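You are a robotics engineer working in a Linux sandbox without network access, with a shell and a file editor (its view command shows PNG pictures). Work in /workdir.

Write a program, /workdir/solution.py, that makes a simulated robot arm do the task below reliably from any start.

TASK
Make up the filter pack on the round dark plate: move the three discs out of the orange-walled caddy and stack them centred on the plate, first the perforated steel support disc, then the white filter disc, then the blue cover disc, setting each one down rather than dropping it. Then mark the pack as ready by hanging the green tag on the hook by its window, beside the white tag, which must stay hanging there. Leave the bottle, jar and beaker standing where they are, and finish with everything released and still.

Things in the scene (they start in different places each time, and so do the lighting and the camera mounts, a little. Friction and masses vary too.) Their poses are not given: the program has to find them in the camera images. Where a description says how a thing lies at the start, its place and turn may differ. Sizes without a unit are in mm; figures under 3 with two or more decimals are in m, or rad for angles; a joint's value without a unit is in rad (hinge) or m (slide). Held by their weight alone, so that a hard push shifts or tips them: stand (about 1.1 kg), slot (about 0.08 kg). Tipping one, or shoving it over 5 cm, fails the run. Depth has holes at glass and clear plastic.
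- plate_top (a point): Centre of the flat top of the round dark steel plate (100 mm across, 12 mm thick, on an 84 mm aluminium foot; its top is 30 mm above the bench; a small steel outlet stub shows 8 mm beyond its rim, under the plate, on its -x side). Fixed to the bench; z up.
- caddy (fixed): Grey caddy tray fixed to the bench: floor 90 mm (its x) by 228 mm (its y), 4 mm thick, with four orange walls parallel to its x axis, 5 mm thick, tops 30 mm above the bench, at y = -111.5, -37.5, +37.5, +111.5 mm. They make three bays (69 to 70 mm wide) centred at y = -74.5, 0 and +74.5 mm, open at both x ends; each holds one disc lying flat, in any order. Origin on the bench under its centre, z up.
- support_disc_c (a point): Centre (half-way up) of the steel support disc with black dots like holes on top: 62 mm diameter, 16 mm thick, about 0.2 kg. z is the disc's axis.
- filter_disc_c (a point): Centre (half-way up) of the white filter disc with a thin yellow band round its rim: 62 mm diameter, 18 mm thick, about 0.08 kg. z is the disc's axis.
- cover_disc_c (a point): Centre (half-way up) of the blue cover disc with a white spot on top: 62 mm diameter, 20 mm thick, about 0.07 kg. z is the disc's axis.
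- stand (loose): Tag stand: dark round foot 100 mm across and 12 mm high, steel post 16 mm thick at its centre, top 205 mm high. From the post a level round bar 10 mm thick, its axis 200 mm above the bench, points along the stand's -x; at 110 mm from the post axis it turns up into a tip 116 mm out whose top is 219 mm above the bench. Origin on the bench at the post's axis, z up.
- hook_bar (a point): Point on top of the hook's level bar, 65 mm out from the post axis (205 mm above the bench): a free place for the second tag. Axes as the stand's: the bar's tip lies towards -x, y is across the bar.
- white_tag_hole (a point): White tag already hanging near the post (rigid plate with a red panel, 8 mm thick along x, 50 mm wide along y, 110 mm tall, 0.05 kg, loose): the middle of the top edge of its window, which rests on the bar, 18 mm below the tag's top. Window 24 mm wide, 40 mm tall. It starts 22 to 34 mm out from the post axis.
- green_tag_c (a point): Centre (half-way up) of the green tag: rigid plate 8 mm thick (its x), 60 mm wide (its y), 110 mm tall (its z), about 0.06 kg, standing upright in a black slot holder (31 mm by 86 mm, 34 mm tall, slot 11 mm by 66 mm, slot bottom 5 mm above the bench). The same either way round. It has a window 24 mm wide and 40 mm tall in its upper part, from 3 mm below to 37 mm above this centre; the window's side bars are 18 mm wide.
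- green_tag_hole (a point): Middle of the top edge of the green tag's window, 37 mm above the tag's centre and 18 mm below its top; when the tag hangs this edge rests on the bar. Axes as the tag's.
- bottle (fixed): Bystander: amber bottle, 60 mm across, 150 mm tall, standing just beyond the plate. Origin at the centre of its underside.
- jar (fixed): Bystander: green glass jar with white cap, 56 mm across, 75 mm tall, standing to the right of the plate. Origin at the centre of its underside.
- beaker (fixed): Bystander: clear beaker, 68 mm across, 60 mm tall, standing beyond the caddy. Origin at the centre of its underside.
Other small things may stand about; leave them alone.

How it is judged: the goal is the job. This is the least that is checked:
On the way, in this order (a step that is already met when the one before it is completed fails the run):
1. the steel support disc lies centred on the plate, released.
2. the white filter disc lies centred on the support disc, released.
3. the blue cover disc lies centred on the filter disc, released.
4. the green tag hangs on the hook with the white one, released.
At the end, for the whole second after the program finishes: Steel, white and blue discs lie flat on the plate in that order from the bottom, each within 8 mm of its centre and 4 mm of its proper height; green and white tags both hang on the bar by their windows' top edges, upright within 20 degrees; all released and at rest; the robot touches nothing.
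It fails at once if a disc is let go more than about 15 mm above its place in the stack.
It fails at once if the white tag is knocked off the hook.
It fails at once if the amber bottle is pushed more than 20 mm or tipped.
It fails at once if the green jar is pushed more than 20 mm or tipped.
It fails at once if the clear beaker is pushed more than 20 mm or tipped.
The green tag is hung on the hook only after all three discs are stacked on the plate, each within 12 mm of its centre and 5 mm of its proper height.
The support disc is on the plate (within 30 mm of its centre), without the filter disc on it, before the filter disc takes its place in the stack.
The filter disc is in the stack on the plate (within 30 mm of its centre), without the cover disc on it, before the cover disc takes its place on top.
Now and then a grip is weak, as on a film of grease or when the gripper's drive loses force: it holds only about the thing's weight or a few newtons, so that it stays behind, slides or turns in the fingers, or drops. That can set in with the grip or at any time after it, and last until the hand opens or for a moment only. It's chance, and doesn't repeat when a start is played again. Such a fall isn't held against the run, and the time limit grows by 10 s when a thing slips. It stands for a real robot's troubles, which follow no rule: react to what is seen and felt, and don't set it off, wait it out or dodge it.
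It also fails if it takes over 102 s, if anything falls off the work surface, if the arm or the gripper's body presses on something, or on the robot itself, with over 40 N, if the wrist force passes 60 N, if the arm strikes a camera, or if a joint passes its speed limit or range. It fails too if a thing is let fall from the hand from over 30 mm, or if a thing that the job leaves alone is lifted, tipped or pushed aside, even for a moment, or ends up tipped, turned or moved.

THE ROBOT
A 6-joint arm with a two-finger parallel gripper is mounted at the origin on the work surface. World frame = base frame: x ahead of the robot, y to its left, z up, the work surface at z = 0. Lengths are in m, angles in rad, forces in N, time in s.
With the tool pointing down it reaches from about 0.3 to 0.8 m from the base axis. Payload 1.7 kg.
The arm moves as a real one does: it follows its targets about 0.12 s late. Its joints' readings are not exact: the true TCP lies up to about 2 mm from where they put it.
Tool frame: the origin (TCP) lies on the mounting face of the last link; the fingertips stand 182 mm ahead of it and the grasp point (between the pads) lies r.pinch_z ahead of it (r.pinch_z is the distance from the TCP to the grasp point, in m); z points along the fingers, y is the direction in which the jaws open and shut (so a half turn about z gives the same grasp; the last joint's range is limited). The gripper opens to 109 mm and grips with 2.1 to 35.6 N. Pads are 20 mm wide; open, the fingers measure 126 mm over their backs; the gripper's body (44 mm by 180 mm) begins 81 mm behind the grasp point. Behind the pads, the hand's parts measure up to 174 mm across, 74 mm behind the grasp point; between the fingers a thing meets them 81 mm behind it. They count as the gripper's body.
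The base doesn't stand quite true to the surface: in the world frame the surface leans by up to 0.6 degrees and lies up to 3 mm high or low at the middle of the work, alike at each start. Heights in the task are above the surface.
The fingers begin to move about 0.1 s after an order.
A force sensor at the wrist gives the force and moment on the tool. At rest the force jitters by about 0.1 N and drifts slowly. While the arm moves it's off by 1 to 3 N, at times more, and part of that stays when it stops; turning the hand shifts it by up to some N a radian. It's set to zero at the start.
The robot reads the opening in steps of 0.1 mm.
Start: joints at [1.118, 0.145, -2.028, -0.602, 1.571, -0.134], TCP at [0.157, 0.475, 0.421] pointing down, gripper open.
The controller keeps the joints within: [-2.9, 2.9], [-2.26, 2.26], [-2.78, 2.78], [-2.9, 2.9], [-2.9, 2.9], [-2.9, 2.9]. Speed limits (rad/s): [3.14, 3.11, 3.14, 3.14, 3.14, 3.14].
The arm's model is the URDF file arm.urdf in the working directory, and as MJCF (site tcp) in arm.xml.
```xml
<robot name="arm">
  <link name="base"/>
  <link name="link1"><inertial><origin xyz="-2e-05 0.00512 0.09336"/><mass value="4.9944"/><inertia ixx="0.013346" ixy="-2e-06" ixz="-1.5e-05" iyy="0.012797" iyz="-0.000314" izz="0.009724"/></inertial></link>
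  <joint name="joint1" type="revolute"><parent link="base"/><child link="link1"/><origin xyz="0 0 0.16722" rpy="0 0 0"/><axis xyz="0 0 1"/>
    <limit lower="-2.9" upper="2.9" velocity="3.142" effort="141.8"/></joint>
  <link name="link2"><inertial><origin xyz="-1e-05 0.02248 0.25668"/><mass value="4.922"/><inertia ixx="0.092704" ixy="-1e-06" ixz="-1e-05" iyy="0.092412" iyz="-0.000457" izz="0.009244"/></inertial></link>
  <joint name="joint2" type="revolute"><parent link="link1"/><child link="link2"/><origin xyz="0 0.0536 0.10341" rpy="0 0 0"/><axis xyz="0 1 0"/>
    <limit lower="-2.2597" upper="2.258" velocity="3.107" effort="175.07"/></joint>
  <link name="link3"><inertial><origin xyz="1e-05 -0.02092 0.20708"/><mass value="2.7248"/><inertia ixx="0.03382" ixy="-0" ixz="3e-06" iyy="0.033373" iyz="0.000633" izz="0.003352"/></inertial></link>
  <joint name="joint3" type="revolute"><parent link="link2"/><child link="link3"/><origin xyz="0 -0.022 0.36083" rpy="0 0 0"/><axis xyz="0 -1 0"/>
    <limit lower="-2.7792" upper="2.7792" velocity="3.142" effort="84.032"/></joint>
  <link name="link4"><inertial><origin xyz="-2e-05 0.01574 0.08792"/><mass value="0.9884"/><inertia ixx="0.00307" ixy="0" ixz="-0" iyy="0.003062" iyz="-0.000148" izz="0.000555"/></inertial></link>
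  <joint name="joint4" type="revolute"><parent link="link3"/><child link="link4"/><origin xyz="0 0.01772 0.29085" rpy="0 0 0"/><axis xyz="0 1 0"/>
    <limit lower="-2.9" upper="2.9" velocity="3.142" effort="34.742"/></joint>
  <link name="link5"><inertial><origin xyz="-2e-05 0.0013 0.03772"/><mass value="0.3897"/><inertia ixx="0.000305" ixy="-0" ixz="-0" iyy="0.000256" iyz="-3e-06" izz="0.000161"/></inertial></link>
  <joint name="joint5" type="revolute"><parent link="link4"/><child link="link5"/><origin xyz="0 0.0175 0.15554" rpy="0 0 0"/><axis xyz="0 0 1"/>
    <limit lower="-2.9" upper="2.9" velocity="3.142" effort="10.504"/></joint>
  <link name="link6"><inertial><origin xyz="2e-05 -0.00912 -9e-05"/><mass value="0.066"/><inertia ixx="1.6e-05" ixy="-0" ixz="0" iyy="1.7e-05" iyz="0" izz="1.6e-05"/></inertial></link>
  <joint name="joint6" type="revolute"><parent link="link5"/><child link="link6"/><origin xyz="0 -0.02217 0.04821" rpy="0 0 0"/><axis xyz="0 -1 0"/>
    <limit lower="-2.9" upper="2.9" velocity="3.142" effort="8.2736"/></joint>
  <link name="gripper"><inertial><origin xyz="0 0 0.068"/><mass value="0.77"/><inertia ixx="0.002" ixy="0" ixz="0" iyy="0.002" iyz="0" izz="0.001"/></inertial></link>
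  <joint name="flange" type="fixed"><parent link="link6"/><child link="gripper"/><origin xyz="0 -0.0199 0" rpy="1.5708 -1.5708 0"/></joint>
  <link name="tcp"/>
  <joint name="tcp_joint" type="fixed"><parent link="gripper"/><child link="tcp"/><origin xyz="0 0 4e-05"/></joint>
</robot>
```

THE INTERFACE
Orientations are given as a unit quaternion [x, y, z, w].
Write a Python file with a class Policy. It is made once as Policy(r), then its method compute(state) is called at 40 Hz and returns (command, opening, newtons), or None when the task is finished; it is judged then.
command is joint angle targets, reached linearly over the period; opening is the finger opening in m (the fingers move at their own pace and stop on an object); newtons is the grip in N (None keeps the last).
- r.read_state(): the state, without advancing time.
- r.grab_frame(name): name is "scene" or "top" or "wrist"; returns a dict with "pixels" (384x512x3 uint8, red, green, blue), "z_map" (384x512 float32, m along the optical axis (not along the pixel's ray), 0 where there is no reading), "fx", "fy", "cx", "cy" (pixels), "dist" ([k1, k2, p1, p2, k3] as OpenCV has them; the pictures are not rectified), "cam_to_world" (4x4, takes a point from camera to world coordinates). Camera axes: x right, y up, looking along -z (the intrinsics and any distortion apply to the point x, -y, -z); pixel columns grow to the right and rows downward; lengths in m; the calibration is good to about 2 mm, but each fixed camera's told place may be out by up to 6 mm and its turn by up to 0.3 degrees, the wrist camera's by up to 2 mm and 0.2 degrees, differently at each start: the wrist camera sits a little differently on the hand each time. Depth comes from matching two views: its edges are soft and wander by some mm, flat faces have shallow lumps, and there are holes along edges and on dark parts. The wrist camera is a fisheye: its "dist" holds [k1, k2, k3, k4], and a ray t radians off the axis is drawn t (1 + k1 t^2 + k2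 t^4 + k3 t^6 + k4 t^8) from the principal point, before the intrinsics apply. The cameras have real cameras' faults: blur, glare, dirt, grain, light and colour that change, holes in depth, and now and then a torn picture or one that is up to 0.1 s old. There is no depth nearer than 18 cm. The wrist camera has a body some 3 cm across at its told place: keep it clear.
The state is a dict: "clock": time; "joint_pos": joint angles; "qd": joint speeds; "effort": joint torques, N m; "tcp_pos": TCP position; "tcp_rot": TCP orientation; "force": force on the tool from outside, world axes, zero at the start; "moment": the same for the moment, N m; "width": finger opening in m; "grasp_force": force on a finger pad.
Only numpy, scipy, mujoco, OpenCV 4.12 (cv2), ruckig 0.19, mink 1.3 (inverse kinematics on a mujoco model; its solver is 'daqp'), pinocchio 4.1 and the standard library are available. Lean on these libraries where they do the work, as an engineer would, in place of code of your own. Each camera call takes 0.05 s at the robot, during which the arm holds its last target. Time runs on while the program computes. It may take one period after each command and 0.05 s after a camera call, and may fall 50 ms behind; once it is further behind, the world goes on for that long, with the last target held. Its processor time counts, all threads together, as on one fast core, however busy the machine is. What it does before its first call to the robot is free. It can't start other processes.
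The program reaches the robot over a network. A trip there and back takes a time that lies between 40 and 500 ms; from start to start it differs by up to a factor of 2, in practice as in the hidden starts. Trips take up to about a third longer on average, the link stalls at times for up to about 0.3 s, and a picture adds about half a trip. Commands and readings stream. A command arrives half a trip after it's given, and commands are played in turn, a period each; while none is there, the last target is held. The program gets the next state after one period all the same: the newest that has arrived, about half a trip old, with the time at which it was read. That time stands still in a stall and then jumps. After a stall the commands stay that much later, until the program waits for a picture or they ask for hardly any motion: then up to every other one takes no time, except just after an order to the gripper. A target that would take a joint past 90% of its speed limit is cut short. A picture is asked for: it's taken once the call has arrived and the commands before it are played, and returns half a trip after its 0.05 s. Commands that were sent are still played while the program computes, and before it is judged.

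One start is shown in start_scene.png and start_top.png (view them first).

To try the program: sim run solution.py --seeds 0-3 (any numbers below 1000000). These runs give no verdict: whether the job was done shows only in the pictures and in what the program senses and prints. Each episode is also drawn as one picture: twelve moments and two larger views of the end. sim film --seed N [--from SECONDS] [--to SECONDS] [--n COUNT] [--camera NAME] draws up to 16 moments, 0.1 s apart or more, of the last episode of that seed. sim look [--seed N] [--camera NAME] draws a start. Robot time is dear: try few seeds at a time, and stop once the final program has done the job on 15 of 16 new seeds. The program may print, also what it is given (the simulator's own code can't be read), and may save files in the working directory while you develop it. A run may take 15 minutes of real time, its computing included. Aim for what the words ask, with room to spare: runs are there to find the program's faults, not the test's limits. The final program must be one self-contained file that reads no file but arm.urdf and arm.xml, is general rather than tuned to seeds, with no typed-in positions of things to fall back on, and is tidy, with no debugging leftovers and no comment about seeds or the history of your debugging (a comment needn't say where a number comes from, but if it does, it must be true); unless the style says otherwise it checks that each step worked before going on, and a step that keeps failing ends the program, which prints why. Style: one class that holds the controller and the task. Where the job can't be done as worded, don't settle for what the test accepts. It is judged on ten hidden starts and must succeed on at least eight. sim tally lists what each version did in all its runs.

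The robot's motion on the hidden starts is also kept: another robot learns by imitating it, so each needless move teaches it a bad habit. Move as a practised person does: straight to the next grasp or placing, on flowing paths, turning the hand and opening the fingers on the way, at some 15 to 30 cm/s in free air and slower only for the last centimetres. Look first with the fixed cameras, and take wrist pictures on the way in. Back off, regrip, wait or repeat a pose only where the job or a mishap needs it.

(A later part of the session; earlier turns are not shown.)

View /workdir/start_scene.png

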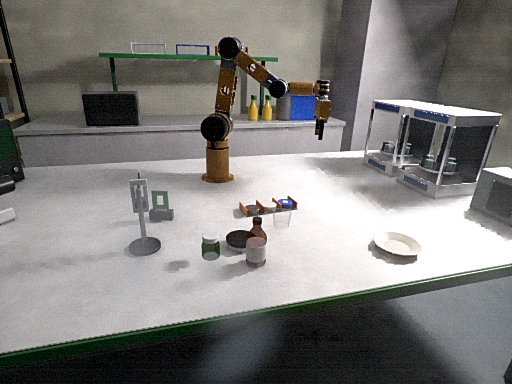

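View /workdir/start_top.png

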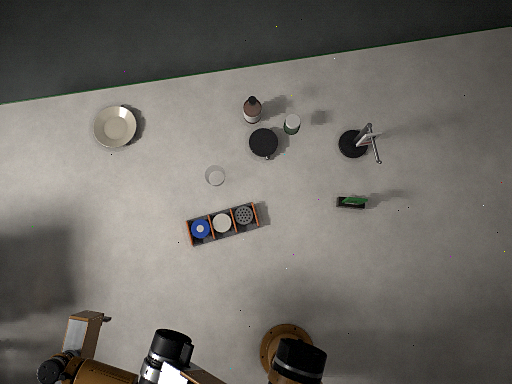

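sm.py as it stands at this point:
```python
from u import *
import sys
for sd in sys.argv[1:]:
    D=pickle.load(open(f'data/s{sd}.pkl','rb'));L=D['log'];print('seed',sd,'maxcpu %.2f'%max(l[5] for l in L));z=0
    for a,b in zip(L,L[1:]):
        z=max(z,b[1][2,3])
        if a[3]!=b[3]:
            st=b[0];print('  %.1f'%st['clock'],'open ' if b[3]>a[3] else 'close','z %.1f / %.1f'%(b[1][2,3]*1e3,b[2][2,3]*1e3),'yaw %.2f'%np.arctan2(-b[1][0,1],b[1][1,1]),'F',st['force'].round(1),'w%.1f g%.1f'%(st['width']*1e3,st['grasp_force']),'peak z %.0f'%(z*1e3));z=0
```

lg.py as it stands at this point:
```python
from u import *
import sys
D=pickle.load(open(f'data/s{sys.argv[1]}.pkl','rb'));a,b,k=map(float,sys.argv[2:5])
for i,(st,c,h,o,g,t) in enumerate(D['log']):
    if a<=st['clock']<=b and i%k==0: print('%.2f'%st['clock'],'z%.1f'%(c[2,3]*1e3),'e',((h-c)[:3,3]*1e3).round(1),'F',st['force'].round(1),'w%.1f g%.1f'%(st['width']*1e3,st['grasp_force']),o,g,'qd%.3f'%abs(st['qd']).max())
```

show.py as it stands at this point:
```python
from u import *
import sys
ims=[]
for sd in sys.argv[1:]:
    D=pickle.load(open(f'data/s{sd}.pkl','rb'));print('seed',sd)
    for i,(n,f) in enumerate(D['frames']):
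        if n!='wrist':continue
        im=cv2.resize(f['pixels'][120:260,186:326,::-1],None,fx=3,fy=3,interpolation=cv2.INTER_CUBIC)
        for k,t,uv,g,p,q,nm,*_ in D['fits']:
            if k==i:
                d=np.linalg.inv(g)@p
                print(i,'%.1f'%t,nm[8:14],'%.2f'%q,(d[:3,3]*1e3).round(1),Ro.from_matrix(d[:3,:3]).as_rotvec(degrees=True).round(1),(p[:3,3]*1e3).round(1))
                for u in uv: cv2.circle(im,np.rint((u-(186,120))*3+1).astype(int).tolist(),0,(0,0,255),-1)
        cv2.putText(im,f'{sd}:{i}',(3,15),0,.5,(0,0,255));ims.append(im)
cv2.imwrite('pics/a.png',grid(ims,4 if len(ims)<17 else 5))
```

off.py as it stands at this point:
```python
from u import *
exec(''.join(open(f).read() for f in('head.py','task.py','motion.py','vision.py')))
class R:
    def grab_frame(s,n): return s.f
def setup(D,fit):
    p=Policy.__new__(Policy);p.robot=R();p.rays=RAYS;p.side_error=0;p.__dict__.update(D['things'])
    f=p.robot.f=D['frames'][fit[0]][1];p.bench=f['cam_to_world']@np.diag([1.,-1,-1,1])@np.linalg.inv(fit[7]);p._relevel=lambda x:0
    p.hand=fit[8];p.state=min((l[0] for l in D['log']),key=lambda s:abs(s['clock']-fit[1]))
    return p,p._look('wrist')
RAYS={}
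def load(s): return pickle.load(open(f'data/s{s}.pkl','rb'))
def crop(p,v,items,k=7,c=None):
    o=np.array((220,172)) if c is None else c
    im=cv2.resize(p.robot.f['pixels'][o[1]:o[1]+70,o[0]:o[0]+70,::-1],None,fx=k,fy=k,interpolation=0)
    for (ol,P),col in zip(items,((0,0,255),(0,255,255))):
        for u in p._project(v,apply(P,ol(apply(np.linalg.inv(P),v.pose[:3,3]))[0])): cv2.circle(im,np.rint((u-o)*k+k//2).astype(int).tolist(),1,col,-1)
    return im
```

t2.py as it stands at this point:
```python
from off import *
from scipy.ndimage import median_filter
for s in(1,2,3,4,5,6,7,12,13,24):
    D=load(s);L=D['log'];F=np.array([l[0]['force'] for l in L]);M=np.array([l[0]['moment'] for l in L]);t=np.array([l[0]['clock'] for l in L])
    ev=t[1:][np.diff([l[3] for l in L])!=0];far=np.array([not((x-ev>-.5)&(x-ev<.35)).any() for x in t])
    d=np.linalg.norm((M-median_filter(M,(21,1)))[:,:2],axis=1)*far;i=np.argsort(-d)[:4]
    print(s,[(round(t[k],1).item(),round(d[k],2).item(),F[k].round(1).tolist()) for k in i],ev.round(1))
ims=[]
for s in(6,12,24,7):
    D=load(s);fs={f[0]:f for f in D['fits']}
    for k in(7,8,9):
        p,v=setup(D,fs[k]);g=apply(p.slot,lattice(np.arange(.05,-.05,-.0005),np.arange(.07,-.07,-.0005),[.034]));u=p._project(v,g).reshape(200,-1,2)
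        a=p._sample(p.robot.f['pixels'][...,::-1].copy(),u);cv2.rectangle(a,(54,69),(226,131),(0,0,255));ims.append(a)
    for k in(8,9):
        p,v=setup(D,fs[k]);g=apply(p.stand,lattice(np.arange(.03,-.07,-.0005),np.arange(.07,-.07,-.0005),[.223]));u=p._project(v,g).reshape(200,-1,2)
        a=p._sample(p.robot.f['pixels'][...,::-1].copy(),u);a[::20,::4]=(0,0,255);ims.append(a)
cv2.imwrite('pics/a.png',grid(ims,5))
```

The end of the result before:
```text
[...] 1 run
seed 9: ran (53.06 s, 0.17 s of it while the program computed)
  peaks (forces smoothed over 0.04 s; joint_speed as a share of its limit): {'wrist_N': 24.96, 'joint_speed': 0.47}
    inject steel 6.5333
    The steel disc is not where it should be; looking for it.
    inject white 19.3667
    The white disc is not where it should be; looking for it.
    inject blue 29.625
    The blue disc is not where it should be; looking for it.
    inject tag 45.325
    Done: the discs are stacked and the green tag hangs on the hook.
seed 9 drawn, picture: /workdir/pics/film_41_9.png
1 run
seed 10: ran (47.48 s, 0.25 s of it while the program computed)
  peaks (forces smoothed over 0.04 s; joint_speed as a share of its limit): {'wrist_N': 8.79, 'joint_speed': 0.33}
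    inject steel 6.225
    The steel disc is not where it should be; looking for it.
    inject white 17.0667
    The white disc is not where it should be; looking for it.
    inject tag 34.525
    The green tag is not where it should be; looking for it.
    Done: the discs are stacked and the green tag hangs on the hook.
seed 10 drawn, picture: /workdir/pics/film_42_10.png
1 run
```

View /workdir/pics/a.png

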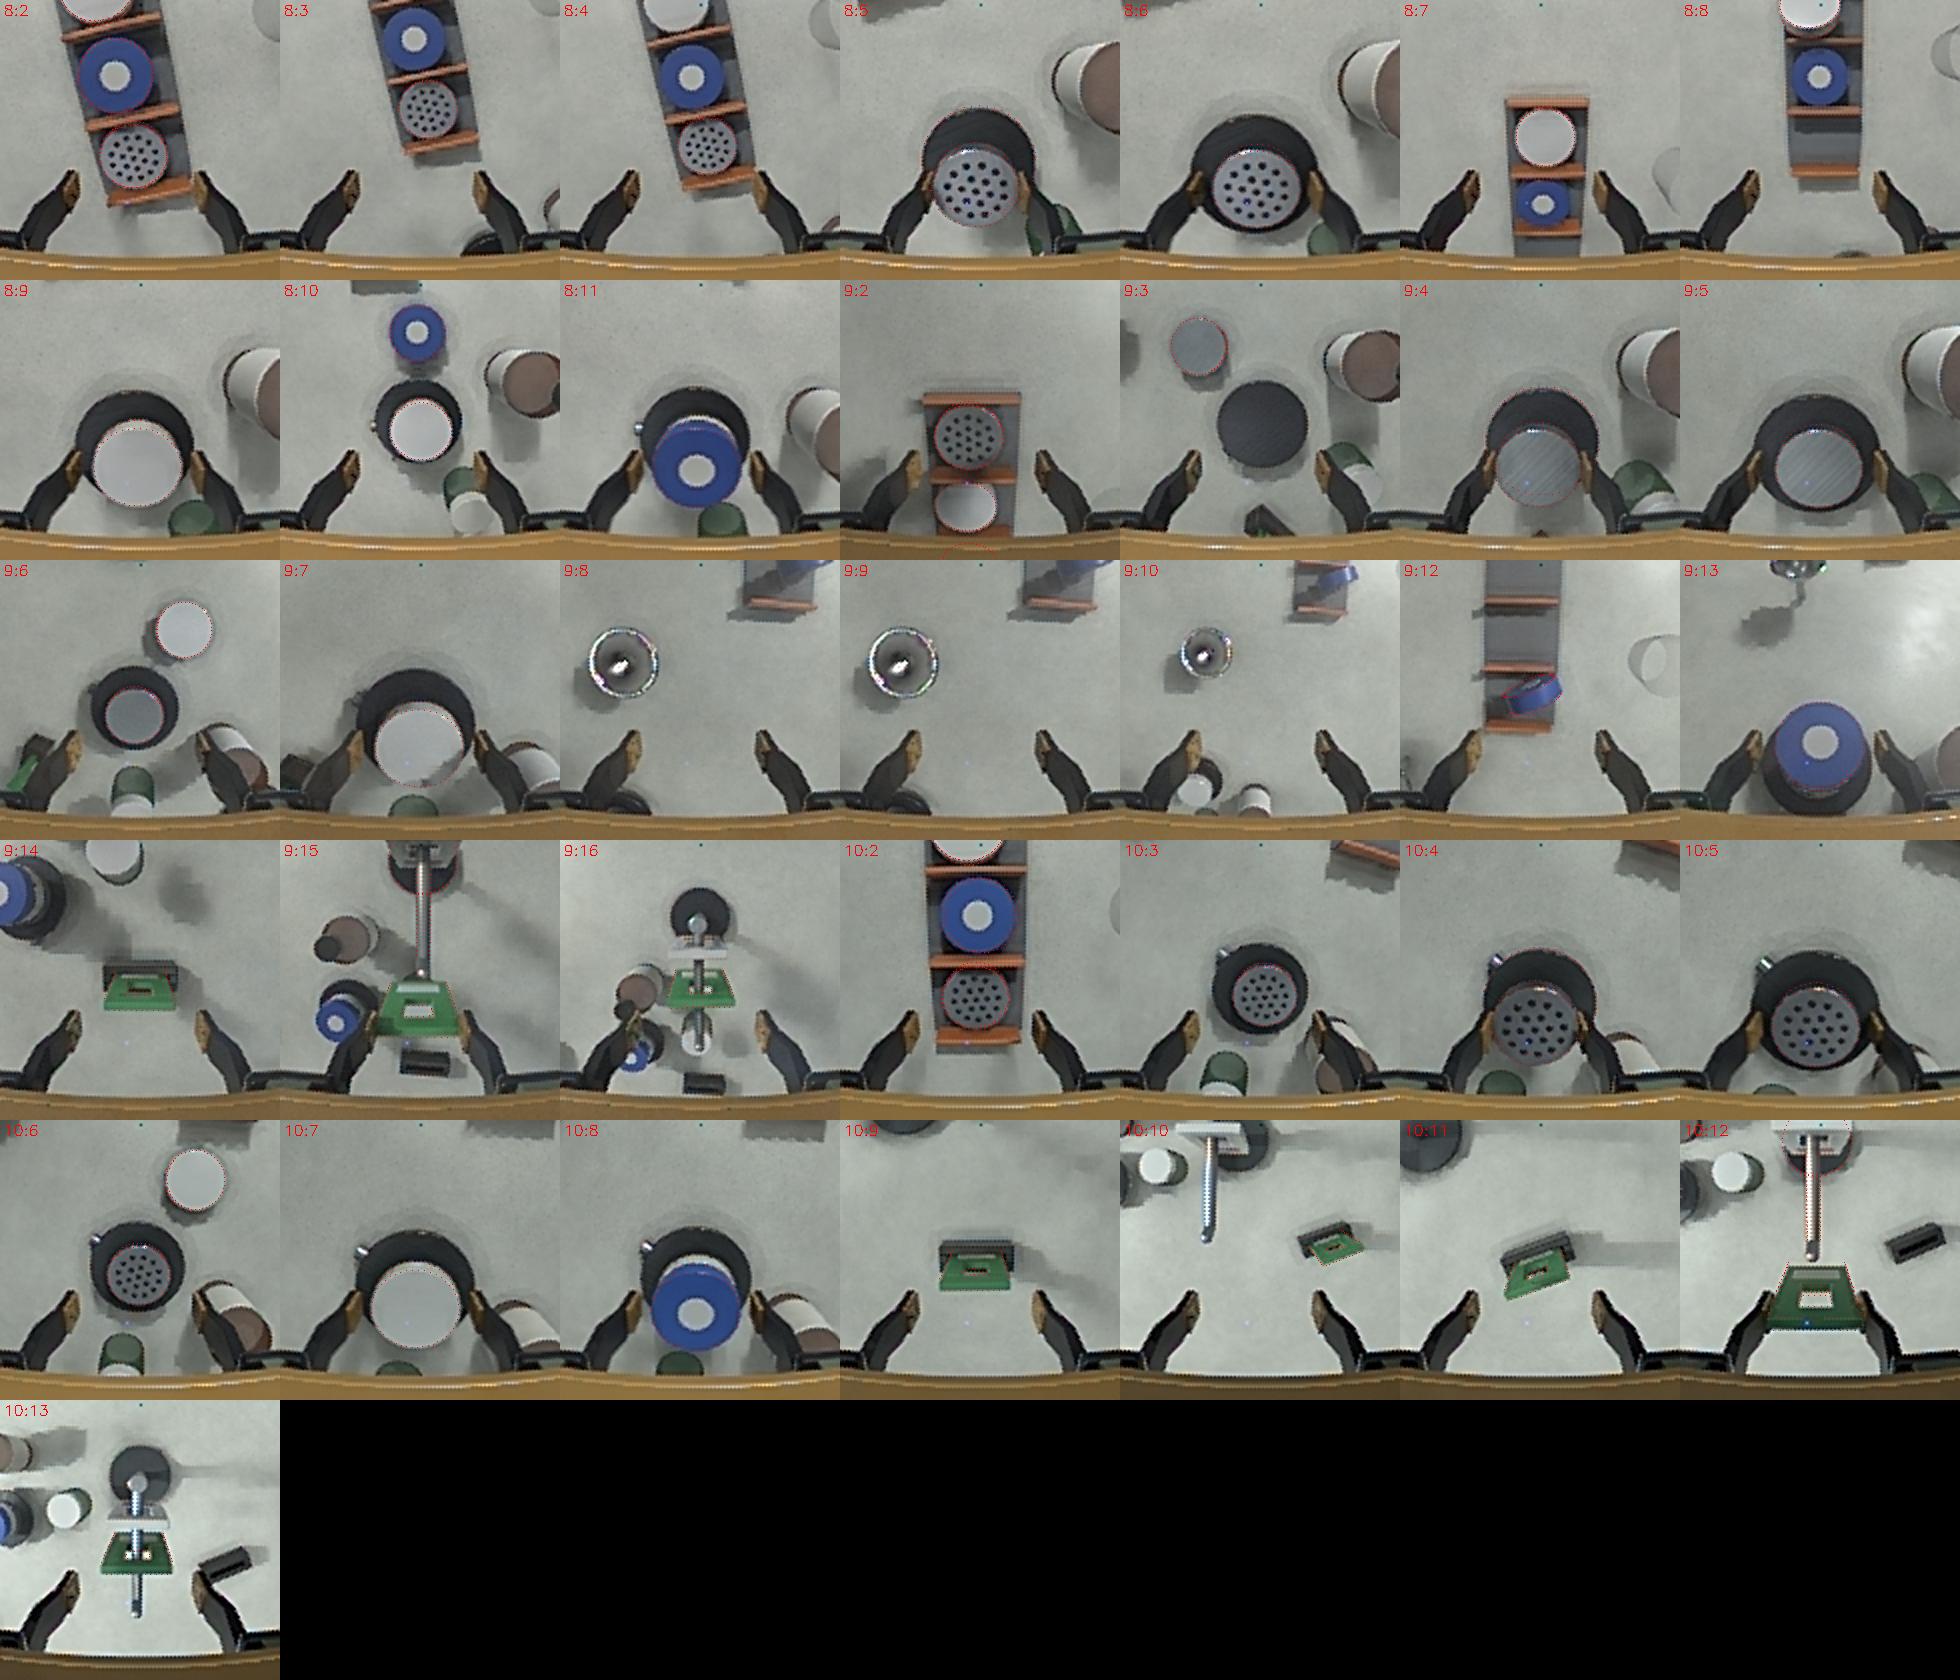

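```bash
cd /workdir; python sm.py 8 9; python lg.py 8 8.0 10 6| cut -c1-100;python lg.py 8 17.3 19.5 6| cut -c1-100; python show.py 8 | head -14; cat > t2.py <<'E'
from off import *
D=load(8)
for l in D['log'][-60::6]: print(l[0]['joint_pos'],l[1][:3,3],Policy._angles(l[1]))
print(D['things']['tag'],D['things']['stand'])
E
python t2.py
```

```text
seed 8 maxcpu 0.32
  4.0 close z 19.2 / 19.4 yaw 1.33 F [-0.2  0.4 -0.1] w84.0 g0.0 peak z 249
  5.2 open  z 81.5 / 72.9 yaw 1.33 F [ 0.1 -0.8 -0.1] w40.7 g0.0 peak z 82
  7.6 close z 19.3 / 21.9 yaw 1.33 F [ 0.1 -0.1 -0.2] w84.0 g0.0 peak z 122
  8.5 open  z 60.8 / 47.0 yaw 1.33 F [ 0.7  0.8 -0.4] w41.7 g0.0 peak z 61
  10.9 close z 19.2 / 21.0 yaw 1.33 F [-0.2  0.2 -0.1] w84.0 g0.0 peak z 110
  14.6 open  z 44.2 / 46.0 yaw 1.33 F [-1.8  0.6  5.3] w61.4 g25.0 peak z 103
  17.6 close z 19.2 / 22.0 yaw 1.53 F [ 0.   0.2 -0.3] w84.0 g0.0 peak z 106
  18.6 open  z 64.5 / 54.8 yaw 1.53 F [1.  0.6 0.4] w40.7 g0.0 peak z 64
  20.9 close z 19.0 / 22.1 yaw 1.53 F [ 0.5  0.4 -0.3] w84.0 g0.0 peak z 110
  22.5 open  z 97.5 / 96.2 yaw 1.53 F [ 0.8 -0.3 -0.5] w40.3 g0.0 peak z 97
  25.8 close z 31.0 / 36.6 yaw 1.51 F [ 0.2 -0.2 -0.2] w84.0 g0.0 peak z 168
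  28.9 open  z 60.2 / 63.3 yaw 1.51 F [-2.8 -0.7  8.6] w61.4 g25.0 peak z 103
  31.6 close z 19.2 / 21.3 yaw 1.53 F [ 1.   0.1 -0. ] w84.0 g0.0 peak z 95
  33.9 open  z 101.1 / 112.5 yaw 1.53 F [ 0.4 -0.8  0.3] w43.2 g0.0 peak z 118
  37.0 close z 15.5 / 18.1 yaw 1.83 F [ 0.3 -0.1 -0.3] w84.0 g0.0 peak z 171
  39.1 open  z 78.2 / 80.5 yaw 1.83 F [-0.9  0.6  6.7] w61.5 g25.0 peak z 118
seed 9 maxcpu 0.29
  3.8 close z 19.2 / 22.2 yaw 1.99 F [ 0.1  0.4 -0.7] w84.0 g0.0 peak z 249
  7.1 open  z 90.7 / 102.2 yaw 0.99 F [ 0.1 -0.3 -0.5] w45.4 g0.0 peak z 103
  10.3 close z 15.1 / 20.6 yaw 0.99 F [-0.1 -0.3 -0.5] w84.0 g0.0 peak z 157
  13.6 open  z 44.2 / 46.2 yaw 0.99 F [-2.   0.5  4.5] w61.3 g25.0 peak z 103
  17.2 close z 19.2 / 25.0 yaw 1.99 F [ 0.4  0.5 -0.3] w84.0 g0.0 peak z 106
  20.0 open  z 95.3 / 100.3 yaw 2.08 F [-0.9  0.3 -0. ] w43.2 g0.0 peak z 102
  23.2 close z 15.4 / 20.7 yaw 2.08 F [-0.7  0.1 -0.9] w84.0 g0.0 peak z 165
  25.4 open  z 60.2 / 62.5 yaw 2.08 F [-1.5  0.7  3.1] w61.4 g25.0 peak z 101
  28.6 close z 19.2 / 23.2 yaw 1.99 F [-0.1 -0.2 -0.7] w84.0 g0.0 peak z 95
  30.4 open  z 113.6 / 111.5 yaw 2.03 F [ 1.7 -0.6 -0.6] w40.3 g0.0 peak z 114
  37.1 close z 37.2 / 40.1 yaw 2.24 F [-0.5  0.  -0. ] w84.0 g0.0 peak z 260
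  40.7 open  z 76.9 / 81.9 yaw 1.74 F [-4.7 -2.2 16.9] w62.7 g25.0 peak z 119
  44.8 close z 96.0 / 101.9 yaw 0.13 F [-0.4 -0.5 -0.4] w84.0 g0.0 peak z 162
  50.1 open  z 216.4 / 220.8 yaw 0.22 F [-2.   0.1  5.6] w59.5 g25.0 peak z 240
8.00 z19.6 e [0.4 0.1 0.4] F [ 0.5  0.9 -0.9] w61.4 g25.0 0.04 25.0 qd0.019
8.14 z29.9 e [ 0.4  0.2 -9.9] F [-0.8 -0.3  2. ] w61.4 g25.0 0.04 25.0 qd0.003
8.30 z48.9 e [  0.8   0.2 -26.5] F [ 0.8  0.1 -1.8] w61.6 g11.0 0.04 25.0 qd0.318
8.45 z60.8 e [ 10.3   1.  -19.7] F [-0.1  0.7 -0. ] w44.2 g0.0 0.04 25.0 qd0.486
8.60 z60.8 e [ 6.8  1.3 -1.6] F [-0.1  0.1  1.5] w40.2 g0.0 0.084 25.0 qd0.309
8.75 z60.8 e [2.2 0.9 1.2] F [-0.1  0.6 -0.4] w46.4 g0.0 0.084 25.0 qd0.039
8.90 z60.9 e [0.8 0.4 0.2] F [ 0.2  0.7 -0.2] w68.6 g0.0 0.084 25.0 qd0.007
9.04 z68.4 e [ 0.3  0.3 -7.7] F [0.5 0.3 0.1] w82.9 g0.0 0.084 25.0 qd0.006
9.20 z90.3 e [ -1.3  -0.3 -28.7] F [-0.1  0.2 -0.9] w84.0 g0.0 0.084 25.0 qd0.271
9.35 z105.6 e [ -3.1  -0.8 -27.9] F [ 0.4  0.8 -0.3] w84.0 g0.0 0.084 25.0 qd0.556
9.50 z109.9 e [ -2.6  -0.5 -11.1] F [-0.5  1.2  0.5] w84.0 g0.0 0.084 25.0 qd0.371
9.64 z110.0 e [-1.9 -0.1 -1.8] F [-0.1  0.   0.4] w84.0 g0.0 0.084 25.0 qd0.112
9.98 z109.9 e [-1.   0.3 -0.5] F [ 0.1 -0.3 -0.3] w84.0 g0.0 0.084 25.0 qd0.005
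17.38 z22.7 e [-1.1 -0.9 20.3] F [ 0.4  0.5 -0. ] w84.0 g0.0 0.084 25.0 qd0.393
17.53 z19.2 e [-1.1 -1.1  7.6] F [-0.1 -0.1 -0.4] w84.0 g0.0 0.084 25.0 qd0.229
17.69 z19.2 e [-0.3 -0.8  0.5] F [0.3 0.  0.1] w84.0 g0.0 0.04 25.0 qd0.057
17.84 z19.2 e [ 0.1 -0.   0.6] F [ 0.4  0.3 -0.3] w80.6 g0.0 0.04 25.0 qd0.011
17.99 z19.3 e [0.2 0.1 0.6] F [ 0.7 -0.4 -0.3] w61.4 g25.0 0.04 25.0 qd0.008
18.13 z26.8 e [ 0.2  0.2 -6.9] F [ 0.2 -0.1 -0.4] w61.4 g25.0 0.04 25.0 qd0.001
18.28 z46.1 e [  0.4   0.3 -25.4] F [ 0.6  0.2 -0.5] w61.9 g3.3 0.04 25.0 qd0.090
18.44 z62.0 e [  6.4   9.5 -24.5] F [ 0.5 -0.4  0.1] w50.6 g0.0 0.04 25.0 qd0.394
18.58 z64.5 e [ 6.4 11.1 -7.8] F [1.  0.8 0.5] w40.6 g0.0 0.084 25.0 qd0.376
18.74 z64.5 e [1.5 4.  2.3] F [-0.1 -0.   0.4] w40.0 g0.0 0.084 25.0 qd0.064
18.89 z64.5 e [0.6 1.6 1.1] F [0.2 0.5 0. ] w57.1 g0.0 0.084 25.0 qd0.010
19.03 z66.1 e [ 0.3  0.8 -1.1] F [ 0.2 -0.   0.2] w78.6 g0.0 0.084 25.0 qd0.005
19.19 z82.4 e [ -0.1   0.1 -18. ] F [0.3 0.5 0. ] w83.8 g0.0 0.084 25.0 qd0.066
19.34 z101.4 e [ -1.8  -1.2 -30.5] F [ 0.9 -0.2 -0.4] w84.0 g0.0 0.084 25.0 qd0.352
19.49 z109.4 e [ -2.6  -1.6 -17.8] F [0.1 0.9 0.1] w84.0 g0.0 0.084 25.0 qd0.351
seed 8
2 3.1 measur 0.80 [-0.9  5.2  0. ] [0. 0. 0.] [439.5 292.7   0. ]
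2 3.1 round_ 0.74 [ 0.1 -0.7  0. ] [0. 0. 0.] [430.5 219.   12. ]
2 3.1 round_ 0.83 [0.1 0.  0. ] [0. 0. 0.] [437.7 368.1  13. ]
2 3.1 round_ 0.69 [-0.6  0.2  0. ] [0. 0. 0.] [434.  291.9  14. ]
3 6.4 round_ 0.82 [-1.3 -1.   0. ] [ 0.  0. -0.] [431.4 219.7  12.1]
4 9.8 round_ 0.73 [-0.   0.9  0. ] [ 0.  0. -0.] [432.2 219.5  12. ]
5 13.6 round_ 0.89 [ 1.6 -0.4  0. ] [0. 0. 0.] [473.  -2.  30.]
5 13.6 round_ 0.76 [-0.5  0.3 -0. ] [0. 0. 0.] [470.9  -2.   66.9]
6 14.9 round_ 0.63 [ 1.4 -1.7  0. ] [0. 0. 0.] [474.7  -3.9  38. ]
7 19.8 round_ 0.89 [-1.4  0.4  0. ] [0. 0. 0.] [439.3 368.1  12.8]
8 23.7 round_ 0.89 [2.6 0.1 0. ] [-0.  0. -0.] [427.8 364.6  25.4]
9 29.2 round_ 0.82 [2.9 0.8 0. ] [0. 0. 0.] [476.2  -1.3  55. ]
10 35.1 round_ 0.96 [-0.7  1.5  0. ] [ 0.  0. -0.] [477.   95.9  10.3]
[-0.1573  0.4526 -2.3151 -1.1848  1.5838 -1.9718] [ 0.4612 -0.0498  0.1281] [ 1.4921 -0.1174  0.    ]
[-0.199   0.4062 -2.3123 -1.1314  1.6097 -1.9366] [ 0.4564 -0.0686  0.1306] [ 1.2968 -0.185   0.    ]
[-0.2741  0.3754 -2.3125 -1.0944  1.6629 -1.853 ] [ 0.4521 -0.0856  0.1324] [ 1.0968 -0.2542  0.    ]
[-0.3472  0.3614 -2.3262 -1.0898  1.7254 -1.7477] [ 0.448  -0.1017  0.1338] [ 0.8945 -0.3242  0.    ]
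[-0.4207  0.3594 -2.359  -1.1319  1.7952 -1.6223] [ 0.444  -0.1175  0.1349] [ 0.6912 -0.3946  0.    ]
[-0.4938  0.3725 -2.4107 -1.2414  1.867  -1.4773] [ 0.44   -0.1332  0.1359] [ 0.4878 -0.4649  0.    ]
[-0.5577  0.4179 -2.4735 -1.4092  1.9277 -1.3262] [ 0.436  -0.1492  0.1369] [ 0.2852 -0.535   0.    ]
[-0.6144  0.5042 -2.541  -1.6459  1.9748 -1.1599] [ 0.4317 -0.1661  0.138 ] [ 0.0847 -0.6044  0.    ]
[-0.6617  0.6413 -2.5996 -1.9453  2.0013 -0.9781] [ 0.4271 -0.1847  0.139 ] [-0.1115 -0.6723  0.    ]
[-0.697   0.819  -2.6327 -2.2732  2.0024 -0.7848] [ 0.422  -0.2056  0.1402] [-0.2926 -0.735   0.    ]
[[ 0.8868  0.4621  0.      0.4533]
 [-0.4621  0.8868  0.     -0.2739]
 [ 0.      0.      1.      0.06  ]
 [ 0.      0.      0.      1.    ]] [[ 0.9621  0.2728  0.      0.5676]
 [-0.2728  0.9621  0.     -0.3285]
 [ 0.      0.      1.      0.    ]
 [ 0.      0.      0.      1.    ]]
```

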